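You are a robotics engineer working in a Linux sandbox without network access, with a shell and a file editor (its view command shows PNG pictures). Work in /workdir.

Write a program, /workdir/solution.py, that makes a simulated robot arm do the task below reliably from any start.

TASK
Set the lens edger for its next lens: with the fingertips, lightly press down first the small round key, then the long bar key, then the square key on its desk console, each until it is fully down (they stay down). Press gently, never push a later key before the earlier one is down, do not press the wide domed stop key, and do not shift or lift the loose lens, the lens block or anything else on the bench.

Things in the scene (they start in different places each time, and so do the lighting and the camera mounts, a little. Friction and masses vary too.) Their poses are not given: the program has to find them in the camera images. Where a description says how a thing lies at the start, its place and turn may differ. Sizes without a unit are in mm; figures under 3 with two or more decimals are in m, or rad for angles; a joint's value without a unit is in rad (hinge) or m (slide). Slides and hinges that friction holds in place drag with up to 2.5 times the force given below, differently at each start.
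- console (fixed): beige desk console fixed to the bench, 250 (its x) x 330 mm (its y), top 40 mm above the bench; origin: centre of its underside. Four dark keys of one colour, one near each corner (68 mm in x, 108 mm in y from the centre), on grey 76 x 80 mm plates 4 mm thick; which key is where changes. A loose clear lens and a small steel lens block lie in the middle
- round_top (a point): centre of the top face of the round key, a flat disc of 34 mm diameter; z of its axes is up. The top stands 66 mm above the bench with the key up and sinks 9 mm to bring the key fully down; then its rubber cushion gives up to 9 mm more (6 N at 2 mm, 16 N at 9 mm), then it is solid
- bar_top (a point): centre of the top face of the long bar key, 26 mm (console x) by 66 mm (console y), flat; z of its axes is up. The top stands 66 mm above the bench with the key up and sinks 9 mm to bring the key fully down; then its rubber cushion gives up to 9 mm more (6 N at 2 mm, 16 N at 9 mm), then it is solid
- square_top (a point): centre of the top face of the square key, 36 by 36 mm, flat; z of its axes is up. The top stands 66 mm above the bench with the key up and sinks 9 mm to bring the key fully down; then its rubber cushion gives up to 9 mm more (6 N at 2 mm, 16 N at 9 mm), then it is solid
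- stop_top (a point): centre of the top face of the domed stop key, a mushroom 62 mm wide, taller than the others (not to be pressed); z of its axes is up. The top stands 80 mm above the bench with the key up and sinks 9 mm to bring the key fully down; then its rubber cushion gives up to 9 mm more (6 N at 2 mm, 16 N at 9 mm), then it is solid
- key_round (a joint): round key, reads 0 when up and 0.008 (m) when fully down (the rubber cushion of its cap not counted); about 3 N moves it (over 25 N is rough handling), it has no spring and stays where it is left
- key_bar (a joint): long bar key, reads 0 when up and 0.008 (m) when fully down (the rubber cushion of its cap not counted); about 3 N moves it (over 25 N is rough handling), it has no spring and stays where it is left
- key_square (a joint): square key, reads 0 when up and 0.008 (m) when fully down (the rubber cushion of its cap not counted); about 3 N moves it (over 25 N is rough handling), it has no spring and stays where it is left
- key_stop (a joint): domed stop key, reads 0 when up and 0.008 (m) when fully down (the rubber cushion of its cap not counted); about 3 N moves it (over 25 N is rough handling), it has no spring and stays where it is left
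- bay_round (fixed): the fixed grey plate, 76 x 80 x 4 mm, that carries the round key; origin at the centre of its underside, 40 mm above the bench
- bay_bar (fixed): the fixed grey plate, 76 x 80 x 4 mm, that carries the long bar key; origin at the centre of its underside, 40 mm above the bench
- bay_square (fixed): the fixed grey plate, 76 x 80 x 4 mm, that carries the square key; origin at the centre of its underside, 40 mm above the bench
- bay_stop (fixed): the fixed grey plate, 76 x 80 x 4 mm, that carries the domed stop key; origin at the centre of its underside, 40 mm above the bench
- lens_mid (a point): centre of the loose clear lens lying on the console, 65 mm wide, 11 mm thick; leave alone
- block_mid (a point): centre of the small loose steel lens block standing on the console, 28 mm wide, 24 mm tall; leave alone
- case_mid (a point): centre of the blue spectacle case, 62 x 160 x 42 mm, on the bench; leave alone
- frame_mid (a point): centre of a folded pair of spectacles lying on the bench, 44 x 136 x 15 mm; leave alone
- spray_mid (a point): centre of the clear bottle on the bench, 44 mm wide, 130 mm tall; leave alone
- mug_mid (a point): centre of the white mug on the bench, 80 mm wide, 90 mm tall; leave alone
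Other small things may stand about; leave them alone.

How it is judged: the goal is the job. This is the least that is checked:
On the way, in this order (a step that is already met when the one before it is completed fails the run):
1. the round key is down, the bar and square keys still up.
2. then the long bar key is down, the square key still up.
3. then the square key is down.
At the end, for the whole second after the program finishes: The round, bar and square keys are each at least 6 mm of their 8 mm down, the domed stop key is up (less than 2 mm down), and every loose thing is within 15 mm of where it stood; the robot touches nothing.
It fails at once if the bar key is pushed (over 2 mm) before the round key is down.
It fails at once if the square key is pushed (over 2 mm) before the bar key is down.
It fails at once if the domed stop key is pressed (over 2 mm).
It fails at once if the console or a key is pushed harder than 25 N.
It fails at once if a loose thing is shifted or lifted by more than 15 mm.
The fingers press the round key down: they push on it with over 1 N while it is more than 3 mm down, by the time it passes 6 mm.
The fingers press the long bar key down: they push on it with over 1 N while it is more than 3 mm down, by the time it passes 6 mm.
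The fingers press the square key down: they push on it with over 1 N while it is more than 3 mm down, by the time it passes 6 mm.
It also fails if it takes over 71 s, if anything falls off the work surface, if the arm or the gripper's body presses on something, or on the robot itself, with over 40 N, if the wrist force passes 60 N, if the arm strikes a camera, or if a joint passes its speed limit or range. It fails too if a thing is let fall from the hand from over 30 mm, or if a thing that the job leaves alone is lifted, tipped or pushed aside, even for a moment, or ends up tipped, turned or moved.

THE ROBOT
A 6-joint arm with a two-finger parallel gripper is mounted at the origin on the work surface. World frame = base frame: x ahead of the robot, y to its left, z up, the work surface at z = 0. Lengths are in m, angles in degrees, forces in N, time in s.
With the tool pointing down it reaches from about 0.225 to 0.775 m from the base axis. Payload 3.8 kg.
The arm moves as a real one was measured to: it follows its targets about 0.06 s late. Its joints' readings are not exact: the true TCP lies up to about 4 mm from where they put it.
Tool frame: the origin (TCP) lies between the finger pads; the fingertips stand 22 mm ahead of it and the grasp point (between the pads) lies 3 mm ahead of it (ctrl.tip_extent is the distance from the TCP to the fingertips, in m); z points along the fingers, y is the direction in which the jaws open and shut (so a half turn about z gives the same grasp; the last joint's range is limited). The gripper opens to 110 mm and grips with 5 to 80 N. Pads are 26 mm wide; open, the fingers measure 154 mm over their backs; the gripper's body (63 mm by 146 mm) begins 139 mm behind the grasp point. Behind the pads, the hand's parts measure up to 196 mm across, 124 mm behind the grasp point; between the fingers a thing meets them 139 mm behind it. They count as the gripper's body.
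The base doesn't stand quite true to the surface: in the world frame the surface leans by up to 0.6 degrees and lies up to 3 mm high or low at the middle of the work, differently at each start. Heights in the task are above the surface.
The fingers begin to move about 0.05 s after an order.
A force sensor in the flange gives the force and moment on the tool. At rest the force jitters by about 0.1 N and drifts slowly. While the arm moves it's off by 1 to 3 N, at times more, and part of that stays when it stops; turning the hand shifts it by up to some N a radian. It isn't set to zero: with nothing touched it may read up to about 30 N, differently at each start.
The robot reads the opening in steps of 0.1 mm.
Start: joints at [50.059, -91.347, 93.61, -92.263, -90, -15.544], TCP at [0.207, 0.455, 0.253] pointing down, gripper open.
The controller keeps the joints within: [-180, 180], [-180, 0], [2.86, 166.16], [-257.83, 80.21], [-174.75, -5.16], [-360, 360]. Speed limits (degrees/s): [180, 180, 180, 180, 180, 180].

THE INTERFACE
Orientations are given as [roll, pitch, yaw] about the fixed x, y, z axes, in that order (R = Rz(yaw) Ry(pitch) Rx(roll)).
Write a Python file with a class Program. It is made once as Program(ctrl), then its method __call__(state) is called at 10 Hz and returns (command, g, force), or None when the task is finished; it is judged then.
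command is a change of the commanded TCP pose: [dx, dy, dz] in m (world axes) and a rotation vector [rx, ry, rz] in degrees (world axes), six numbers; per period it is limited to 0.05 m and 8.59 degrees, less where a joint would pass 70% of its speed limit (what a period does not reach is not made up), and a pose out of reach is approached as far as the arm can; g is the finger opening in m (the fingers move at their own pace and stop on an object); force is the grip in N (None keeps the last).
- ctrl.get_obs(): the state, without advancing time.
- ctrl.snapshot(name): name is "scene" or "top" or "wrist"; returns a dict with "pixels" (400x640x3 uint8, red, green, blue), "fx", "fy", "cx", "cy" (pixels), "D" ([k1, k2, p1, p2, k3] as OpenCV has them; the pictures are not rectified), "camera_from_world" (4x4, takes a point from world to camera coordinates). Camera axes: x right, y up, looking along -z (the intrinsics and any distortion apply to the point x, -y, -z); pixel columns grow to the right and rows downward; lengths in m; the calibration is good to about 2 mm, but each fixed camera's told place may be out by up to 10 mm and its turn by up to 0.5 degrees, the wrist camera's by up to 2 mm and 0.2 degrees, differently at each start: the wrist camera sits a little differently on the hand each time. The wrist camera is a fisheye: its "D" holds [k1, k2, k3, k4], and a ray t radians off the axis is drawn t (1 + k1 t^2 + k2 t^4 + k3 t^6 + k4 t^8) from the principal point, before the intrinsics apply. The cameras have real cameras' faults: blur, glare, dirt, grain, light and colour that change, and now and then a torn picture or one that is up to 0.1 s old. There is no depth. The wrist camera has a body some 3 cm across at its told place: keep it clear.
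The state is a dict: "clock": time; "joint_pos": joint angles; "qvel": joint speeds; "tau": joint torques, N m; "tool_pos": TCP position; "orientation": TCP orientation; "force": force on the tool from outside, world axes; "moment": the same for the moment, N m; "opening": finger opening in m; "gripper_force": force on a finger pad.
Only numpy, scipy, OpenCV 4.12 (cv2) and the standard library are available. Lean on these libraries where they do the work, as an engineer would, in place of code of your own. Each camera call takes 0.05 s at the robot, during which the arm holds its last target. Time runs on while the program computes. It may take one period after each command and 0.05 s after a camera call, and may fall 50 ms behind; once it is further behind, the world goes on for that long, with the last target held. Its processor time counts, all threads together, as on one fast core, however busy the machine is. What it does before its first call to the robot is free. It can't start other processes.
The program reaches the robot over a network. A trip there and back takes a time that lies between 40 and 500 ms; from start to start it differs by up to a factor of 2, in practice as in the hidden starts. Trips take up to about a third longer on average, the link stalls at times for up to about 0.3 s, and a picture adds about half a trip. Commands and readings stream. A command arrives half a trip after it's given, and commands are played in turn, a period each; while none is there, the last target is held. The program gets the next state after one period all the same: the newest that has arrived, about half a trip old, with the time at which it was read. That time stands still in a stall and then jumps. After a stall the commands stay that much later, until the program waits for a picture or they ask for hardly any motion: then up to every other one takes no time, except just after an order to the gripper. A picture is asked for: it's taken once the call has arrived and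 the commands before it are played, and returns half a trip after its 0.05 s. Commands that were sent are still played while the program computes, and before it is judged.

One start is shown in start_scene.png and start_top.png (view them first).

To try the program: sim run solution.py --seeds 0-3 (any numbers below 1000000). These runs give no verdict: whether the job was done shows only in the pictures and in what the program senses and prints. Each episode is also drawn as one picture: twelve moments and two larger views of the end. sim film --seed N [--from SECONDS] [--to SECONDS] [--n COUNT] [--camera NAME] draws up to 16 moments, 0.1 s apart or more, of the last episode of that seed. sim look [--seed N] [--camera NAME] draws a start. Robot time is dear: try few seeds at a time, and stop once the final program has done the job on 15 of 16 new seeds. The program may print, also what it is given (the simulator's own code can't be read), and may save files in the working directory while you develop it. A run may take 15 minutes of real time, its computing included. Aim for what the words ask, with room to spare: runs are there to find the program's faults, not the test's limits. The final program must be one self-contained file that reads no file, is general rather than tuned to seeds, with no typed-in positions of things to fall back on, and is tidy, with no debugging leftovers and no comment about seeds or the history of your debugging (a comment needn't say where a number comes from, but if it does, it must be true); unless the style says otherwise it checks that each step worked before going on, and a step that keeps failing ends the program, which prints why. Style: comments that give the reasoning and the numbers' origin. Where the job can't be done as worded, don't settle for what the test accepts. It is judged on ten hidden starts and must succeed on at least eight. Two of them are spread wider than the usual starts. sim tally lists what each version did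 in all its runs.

View /workdir/start_scene.png

View /workdir/start_top.png

```bash
cd /workdir; ls -la; sim --help; sim run --help; sim look --help; nproc
```

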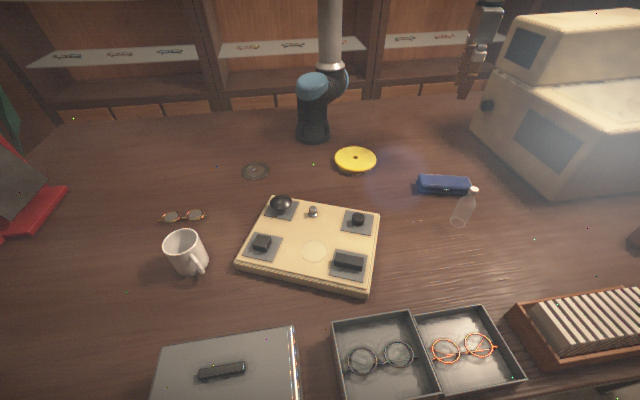

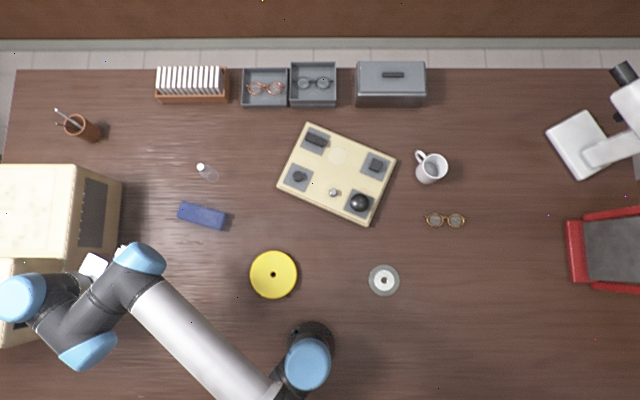

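```text
total 692
drwxr-xr-x  3 agent agent   4096 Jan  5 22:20 .
drwxr-xr-x 23 root  root    4096 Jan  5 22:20 ..
drwxr-xr-x  2 agent agent   4096 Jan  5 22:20 pics
-rw-r--r--  1 agent agent 355517 Jan  1  1970 start_scene.png
-rw-r--r--  1 agent agent 338255 Jan  1  1970 start_top.png
usage: sim [-h] {run,look,film,tally} ...

positional arguments:
  {run,look,film,tally}

options:
  -h, --help            show this help message and exit
usage: sim run [-h] [--seeds SEEDS] [--film] program

positional arguments:
  program

options:
  -h, --help     show this help message and exit
  --seeds SEEDS
  --film
usage: sim look [-h] [--seed SEED] [--camera CAMERA]

options:
  -h, --help       show this help message and exit
  --seed SEED
  --camera CAMERA
4
```

```bash
cd /workdir; for s in 1 2 3 4 5 6 7 8; do sim look --seed $s --camera top; done; sim look --seed 1 --camera wrist; ls pics; python3 -c "import cv2,scipy;print(cv2.__version__)"
```

```text
picture: /workdir/pics/look_1.png
picture: /workdir/pics/look_2.png
picture: /workdir/pics/look_3.png
picture: /workdir/pics/look_4.png
picture: /workdir/pics/look_5.png
picture: /workdir/pics/look_6.png
picture: /workdir/pics/look_7.png
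picture: /workdir/pics/look_8.png
picture: /workdir/pics/look_9.png
look_1.png
look_2.png
look_3.png
look_4.png
look_5.png
look_6.png
look_7.png
look_8.png
look_9.png
4.12.0
```

```bash
cd /workdir; python3 -c "
import cv2,numpy as np
I=[cv2.imread(f'pics/look_{i}.png') for i in range(1,10)]
print(I[0].shape)
cv2.imwrite('m.png',np.vstack([np.hstack(I[i:i+3]) for i in (0,3,6)]))"
```

View /workdir/m.png

```text
(400, 640, 3)
```

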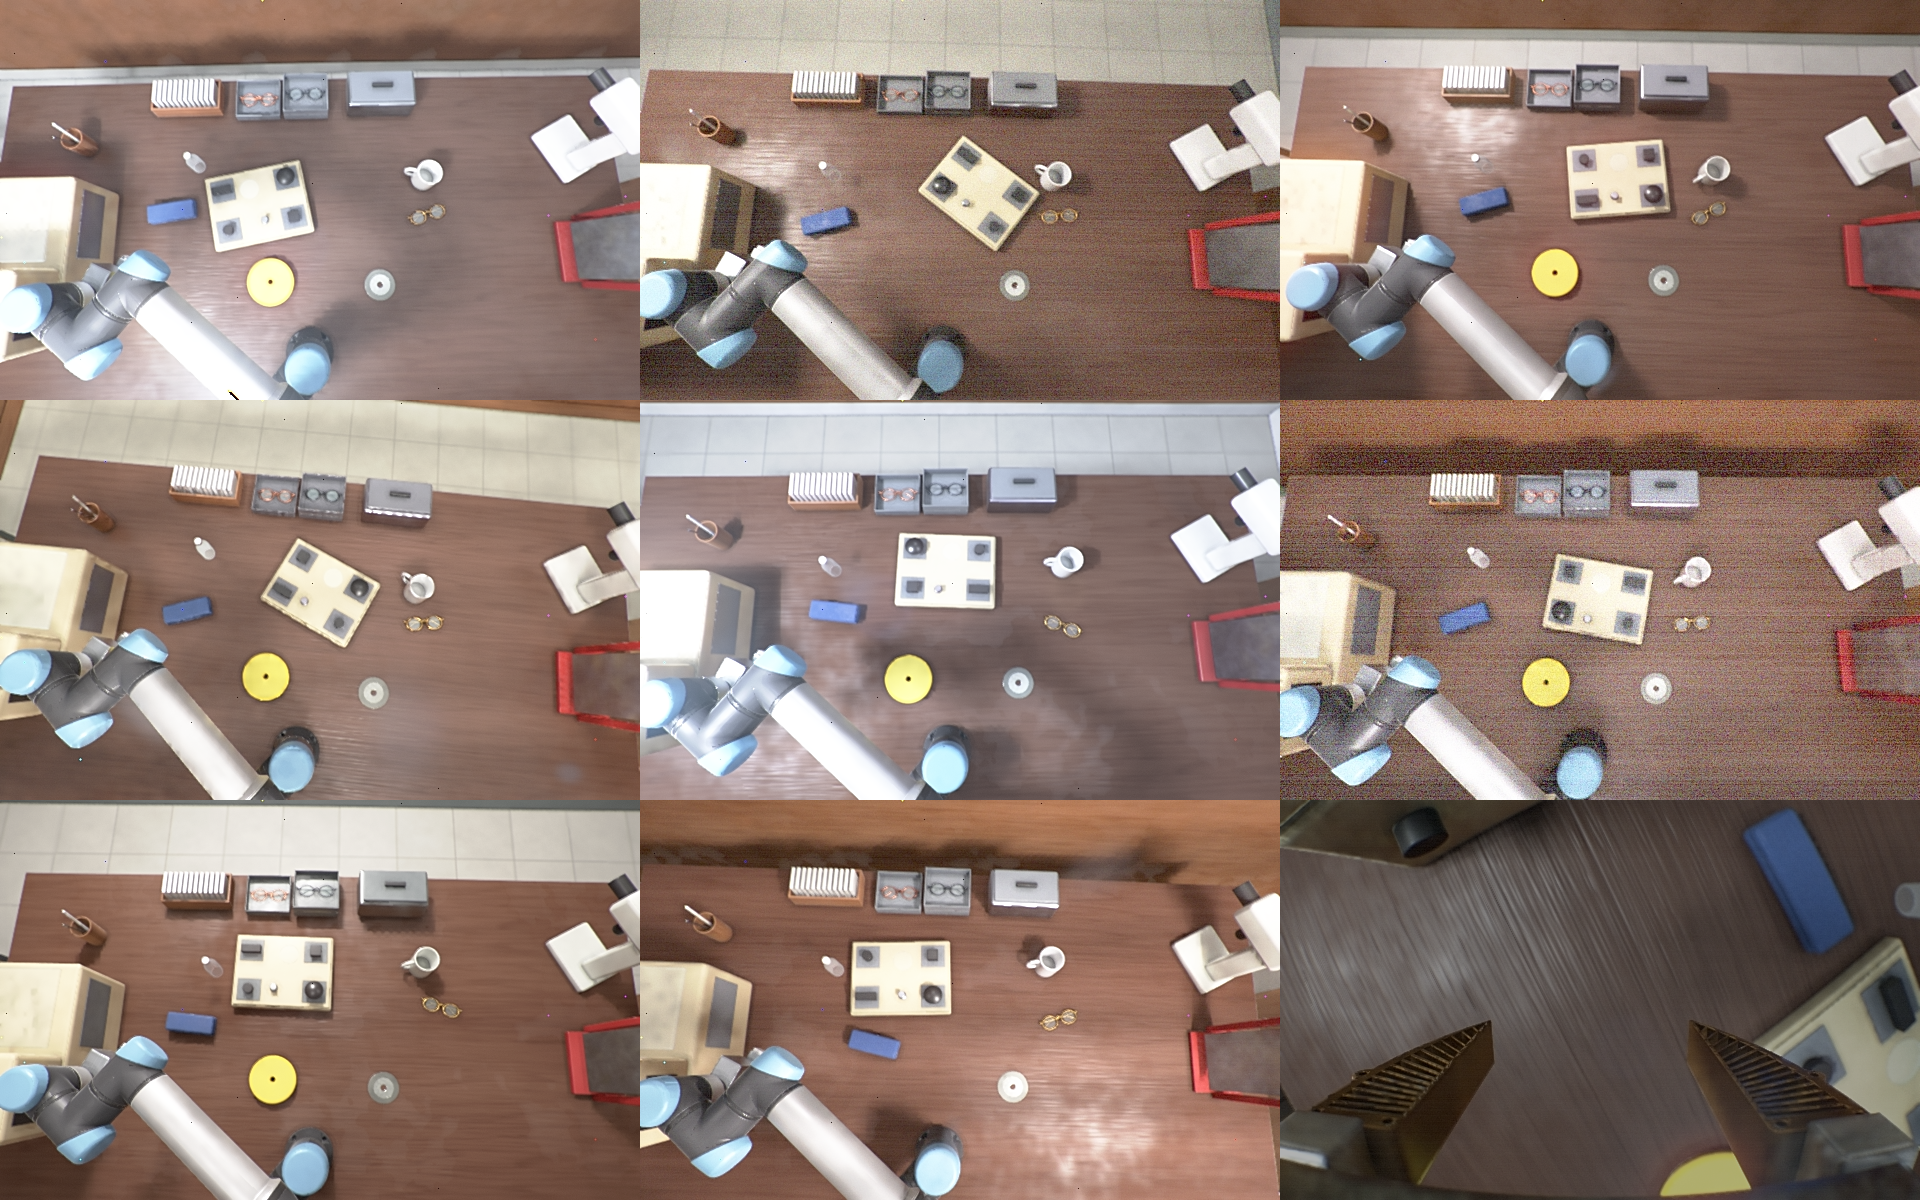

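```bash
cd /workdir; mkdir -p data; cat > probe.py <<'E'
import numpy as np,pickle,time
np.set_printoptions(precision=4,suppress=True)
class Program:
    def __init__(s,c): s.c=c
    def __call__(s,st):
        print(st,s.c.tip_extent,[a for a in dir(s.c) if a[0]!='_'])
        d={}
        for n in('top','scene','wrist'):
            d[n]=p=s.c.snapshot(n); print(n,{k:v for k,v in p.items() if k not in('pixels','camera_from_world')},'\n',np.linalg.inv(p['camera_from_world']),s.c.get_obs()['clock'])
        pickle.dump(d,open('/workdir/data/probe.pk','wb'))
E
sim run probe.py --seeds 1; ls data
```

```text
seed 1: ran (1.97 s)
  peaks (forces smoothed over 0.04 s; joint_speed as a share of its limit): {'wrist_N': 0.02, 'joint_speed': 0.0}
  printed:
    {'clock': 0.0, 'joint_pos': array([ 50.0598, -91.3457,  93.6105, -92.265 , -89.9995, -15.5434]), 'qvel': array([-0.0484,  0.0323, -0.1715, -0.002 ,  0.1299,  0.1389]), 'tau': array([ -0.2259, -22.9233, -24.5894,  -2.8495,   0.0072,   0.0131]), 'tool_pos': array([0.2065, 0.4554, 0.2531]), 'orientation': array([ 179.9996,    0.0003, -114.3968]), 'force': array([  2.788 , -17.5275,  -7.9825]), 'moment': array([ 0.0182, -0.0968,  0.2333]), 'gripper_force': 0.0, 'opening': 0.11055799999999999} 0.022 ['PlanningError', 'get_obs', 'snapshot', 'tip_extent']
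    top {'fx': 362.55, 'fy': 362.05, 'cx': 317.875, 'cy': 199.63333333333333, 'D': array([-0.0553,  0.0612, -0.0003,  0.0012, -0.0208])} 
     [[-0.0197  0.9822 -0.1867  0.2546]
     [-0.9998 -0.0206 -0.0028 -0.0266]
     [-0.0066  0.1866  0.9824  1.2185]
     [ 0.      0.      0.      1.    ]] 0.1583
    scene {'fx': 274.59259259259255, 'fy': 274.59259259259255, 'cx': 319.5, 'cy': 199.5, 'D': array([-0.0091,  0.0116,  0.    ,  0.    ,  0.    ])} 
     [[ 0.2151 -0.6555  0.7239  1.0149]
     [ 0.9766  0.1389 -0.1644 -0.1437]
     [ 0.0072  0.7423  0.6701  0.5678]
     [ 0.      0.      0.      1.    ]] 0.4
    wrist {'fx': 419.3, 'fy': 419.0, 'cx': 319.5, 'cy': 199.5, 'D': array([-0.012,  0.   ,  0.   ,  0.   ])} 
     [[ 0.9103  0.4033  0.0928  0.2397]
     [-0.4139  0.8874  0.2029  0.5201]
     [-0.0005 -0.2231  0.9748  0.4524]
     [ 0.      0.      0.      1.    ]] 0.6083
1 run
probe.pk
```

```bash
cd /workdir; cat > base.py <<'E'
import cv2
import numpy as np
from scipy.spatial.transform import Rotation
CONSOLE = np.array([0.250, 0.330]); PLATE=np.array([0.076,0.080]); PLATE_Z=0.044
BAYS=np.array([[sx*0.068,sy*0.108] for sx in (1,-1) for sy in (1,-1)])
def rot2(a):
    c,s=np.cos(a),np.sin(a); return np.array([[c,-s],[s,c]])
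def project(shot, pts, fisheye):
    T=np.asarray(shot["camera_from_world"])
    p=(pts.reshape(-1,3)@T[:3,:3].T+T[:3,3])*[1,-1,-1]
    K=np.array([[shot["fx"],0,shot["cx"]],[0,shot["fy"],shot["cy"]],[0,0,1]])
    f=cv2.fisheye.projectPoints if fisheye else cv2.projectPoints
    return f(p.reshape(-1,1,3),np.zeros(3),np.zeros(3),K,np.asarray(shot["D"],float))[0].reshape(pts.shape[:-1]+(2,))
def plan(shot,centre,yaw,z,half,res,img=None):
    n=np.round(np.asarray(half)/res).astype(int)
    R=rot2(yaw); o=centre-R@(n*res)
    W=np.zeros((4,3)); W[:2,:2]=R*res; W[:,2]=[*o,z,1]
    H=np.diag([1.,-1,-1])@np.asarray(shot["camera_from_world"])[:3]@W
    K=np.array([[shot["fx"],0,shot["cx"]],[0,shot["fy"],shot["cy"]],[0,0,1]])
    D=np.asarray(shot["D"],float)
    m=cv2.fisheye if len(D)==4 else cv2
    a,b=m.initUndistortRectifyMap(K,D,np.linalg.inv(H),np.eye(3),tuple(int(v) for v in 2*n+1),cv2.CV_32FC1)
    return cv2.remap(shot["pixels"] if img is None else img,a,b,cv2.INTER_LINEAR,borderMode=cv2.BORDER_REPLICATE)
def template(res,margin=0.02):
    n=np.round((CONSOLE/2+margin)/res).astype(int)
    x,y=np.meshgrid(np.arange(-n[0],n[0]+1)*res,np.arange(-n[1],n[1]+1)*res)
    def box(c,s): return np.clip((s[0]/2-abs(x-c[0]))/res+.5,0,1)*np.clip((s[1]/2-abs(y-c[1]))/res+.5,0,1)
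    t=0.45+0.55*box((0,0),CONSOLE)
    for b in BAYS: t-=0.4*box(b,PLATE)+0.25*box(b,(.04,.04))
    return t.astype(np.float32)
def find(shot,centre,yaws,half,res):
    g=cv2.cvtColor(shot["pixels"],cv2.COLOR_RGB2GRAY).astype(np.float32)
    t=template(res); best=(-1,)
    for a in yaws:
        v=plan(shot,centre,a,0.042,half,res,g)
        r=cv2.matchTemplate(v,t,cv2.TM_CCOEFF_NORMED)
        _,s,_,l=cv2.minMaxLoc(r)
        if s>best[0]: best=(s,centre+rot2(a)@((np.array(l)-(np.array(r.shape[::-1])-1)/2)*res),a)
    return best
E
cat base.py > probe.py; cat >> probe.py <<'E'
import pickle,time
class Program:
    def __init__(s,c): s.c=c; s.g=s.run()
    def __call__(s,st):
        s.st=st
        d=next(s.g,None)
        return None if d is None else (d,0.0,20.)
    def move(s,p,yaw,v=0.25):
        d=p-s.st['tool_pos']
        r=(Rotation.from_euler('xyz',[np.pi,0,yaw])*Rotation.from_euler('xyz',s.st['orientation'],degrees=True).inv()).as_rotvec(degrees=True)
        n=int(max(np.linalg.norm(d)/v,np.linalg.norm(r)/50,.5)*10)+1
        for w in np.diff((1-np.cos(np.linspace(0,np.pi,n+1)))/2): yield np.r_[d,r]*w
        for i in range(12): yield np.zeros(6)
    def run(s):
        top=s.c.snapshot('top'); t=time.process_time()
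        sc,c,a=find(top,np.array([.5,0]),np.radians(np.arange(-90,90,3)),(.55,.55),.005)
        print(sc,c,np.degrees(a),time.process_time()-t)
        yield from s.move(np.r_[c+rot2(a)@[-.02,0],.25],a+np.pi)
        w=[s.c.snapshot('wrist') for i in range(3)]
        print(s.st)
        pickle.dump(dict(top=top,w=w,c=c,a=a),open('/workdir/data/v_%d_%d.pk'%(c[0]*1000,c[1]*1000),'wb'))
E
sim run probe.py --seeds 1,2,6; python3 -c "
import pickle,glob,cv2,numpy as np
from base import *
R=[]
for f in sorted(glob.glob('data/v_*')):
    d=pickle.load(open(f,'rb')); w=d['w'][0]
    R.append(np.hstack([w['pixels'],plan(w,d['c'],d['a'],.044,(.16,.2),.001)[:400],plan(d['top'],d['c'],d['a'],.044,(.16,.2),.001)[:400]]))
cv2.imwrite('m.png',np.vstack(R)[...,::-1])"
```

View /workdir/m.png

```text
seed 1: ran (4.91 s)
  peaks (forces smoothed over 0.04 s; joint_speed as a share of its limit): {'wrist_N': 2.02, 'joint_speed': 0.28}
  printed:
    0.8458788394927979 [0.46746663 0.17710613] 12.000000000000002 0.061965676000000025
    {'clock': 2.8667, 'joint_pos': array([  4.90772729, -94.12344394,  96.68937813, -92.57302014,
           -90.00021046,  -7.09482179]), 'qvel': array([-0.07619389,  0.11258793, -0.14787953,  0.08012749, -0.02239835,
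            0.20569492]), 'tau': array([-1.51434075e-01, -2.05909464e+01, -2.46028505e+01, -2.84413165e+00,
            2.65374255e-02,  1.91022004e-02]), 'tool_pos': array([0.44793237, 0.17295411, 0.25006277]), 'orientation': array([-1.79998916e+02,  7.00570211e-03, -1.67997451e+02]), 'force': array([ -0.51492671, -17.26492909,  -7.91009479]), 'moment': array([-0.10035397, -0.1080976 ,  0.3046632 ]), 'gripper_force': 0.0, 'opening': 0.00044699999999999997}
seed 2: ran (6.22 s)
  peaks (forces smoothed over 0.04 s; joint_speed as a share of its limit): {'wrist_N': 1.95, 'joint_speed': 0.3}
  printed:
    0.9038426876068115 [ 0.52200498 -0.10789245] -39.0 0.09196922899999999
    {'clock': 3.975, 'joint_pos': array([-25.72672173, -89.18065163,  91.90609727, -92.72909385,
           -90.00227311,  13.27520293]), 'qvel': array([-0.12305094,  0.08798543, -0.02750829,  0.09772779,  0.02268985,
            0.00815949]), 'tau': array([-1.97802886e-01, -2.48830151e+01, -2.45844205e+01, -2.82596690e+00,
           -1.51920871e-02, -1.83850230e-02]), 'tool_pos': array([ 0.50648533, -0.09531565,  0.25002329]), 'orientation': array([-1.79998625e+02,  4.07269009e-03,  1.40998075e+02]), 'force': array([ -2.52799298,  -7.16274542, -26.50100857]), 'moment': array([-0.20786906,  0.28306892, -0.04680337]), 'gripper_force': 0.0, 'opening': 0.00044699999999999997}
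seed 6: ran (5.75 s)
  peaks (forces smoothed over 0.04 s; joint_speed as a share of its limit): {'wrist_N': 5.96, 'joint_speed': 0.31}
  printed:
    0.9173641800880432 [ 0.49296045 -0.04444598] -9.0 0.05991221099999999
    {'clock': 3.65, 'joint_pos': array([-21.37590942, -94.8488085 ,  97.3604263 , -92.5138909 ,
           -89.99814781, -12.38138877]), 'qvel': array([-0.07970526,  0.1987677 ,  0.04549115,  0.13853916,  0.13230785,
           -0.01392465]), 'tau': array([-9.67845822e-02, -2.00374514e+01, -2.45909763e+01, -2.84012430e+00,
            1.07967511e-02, -6.98558237e-03]), 'tool_pos': array([ 0.47320821, -0.04130877,  0.25000477]), 'orientation': array([1.79998678e+02, 2.61738200e-03, 1.71005479e+02]), 'force': array([-8.16708305, 21.89774624,  2.52025498]), 'moment': array([0.71036016, 0.1759524 , 0.78913676]), 'gripper_force': 0.0, 'opening': 0.00044699999999999997}
seed 1 drawn, picture: /workdir/pics/film_4_1.png
seed 2 drawn, picture: /workdir/pics/film_4_2.png
seed 6 drawn, picture: /workdir/pics/film_4_6.png
3 run
```

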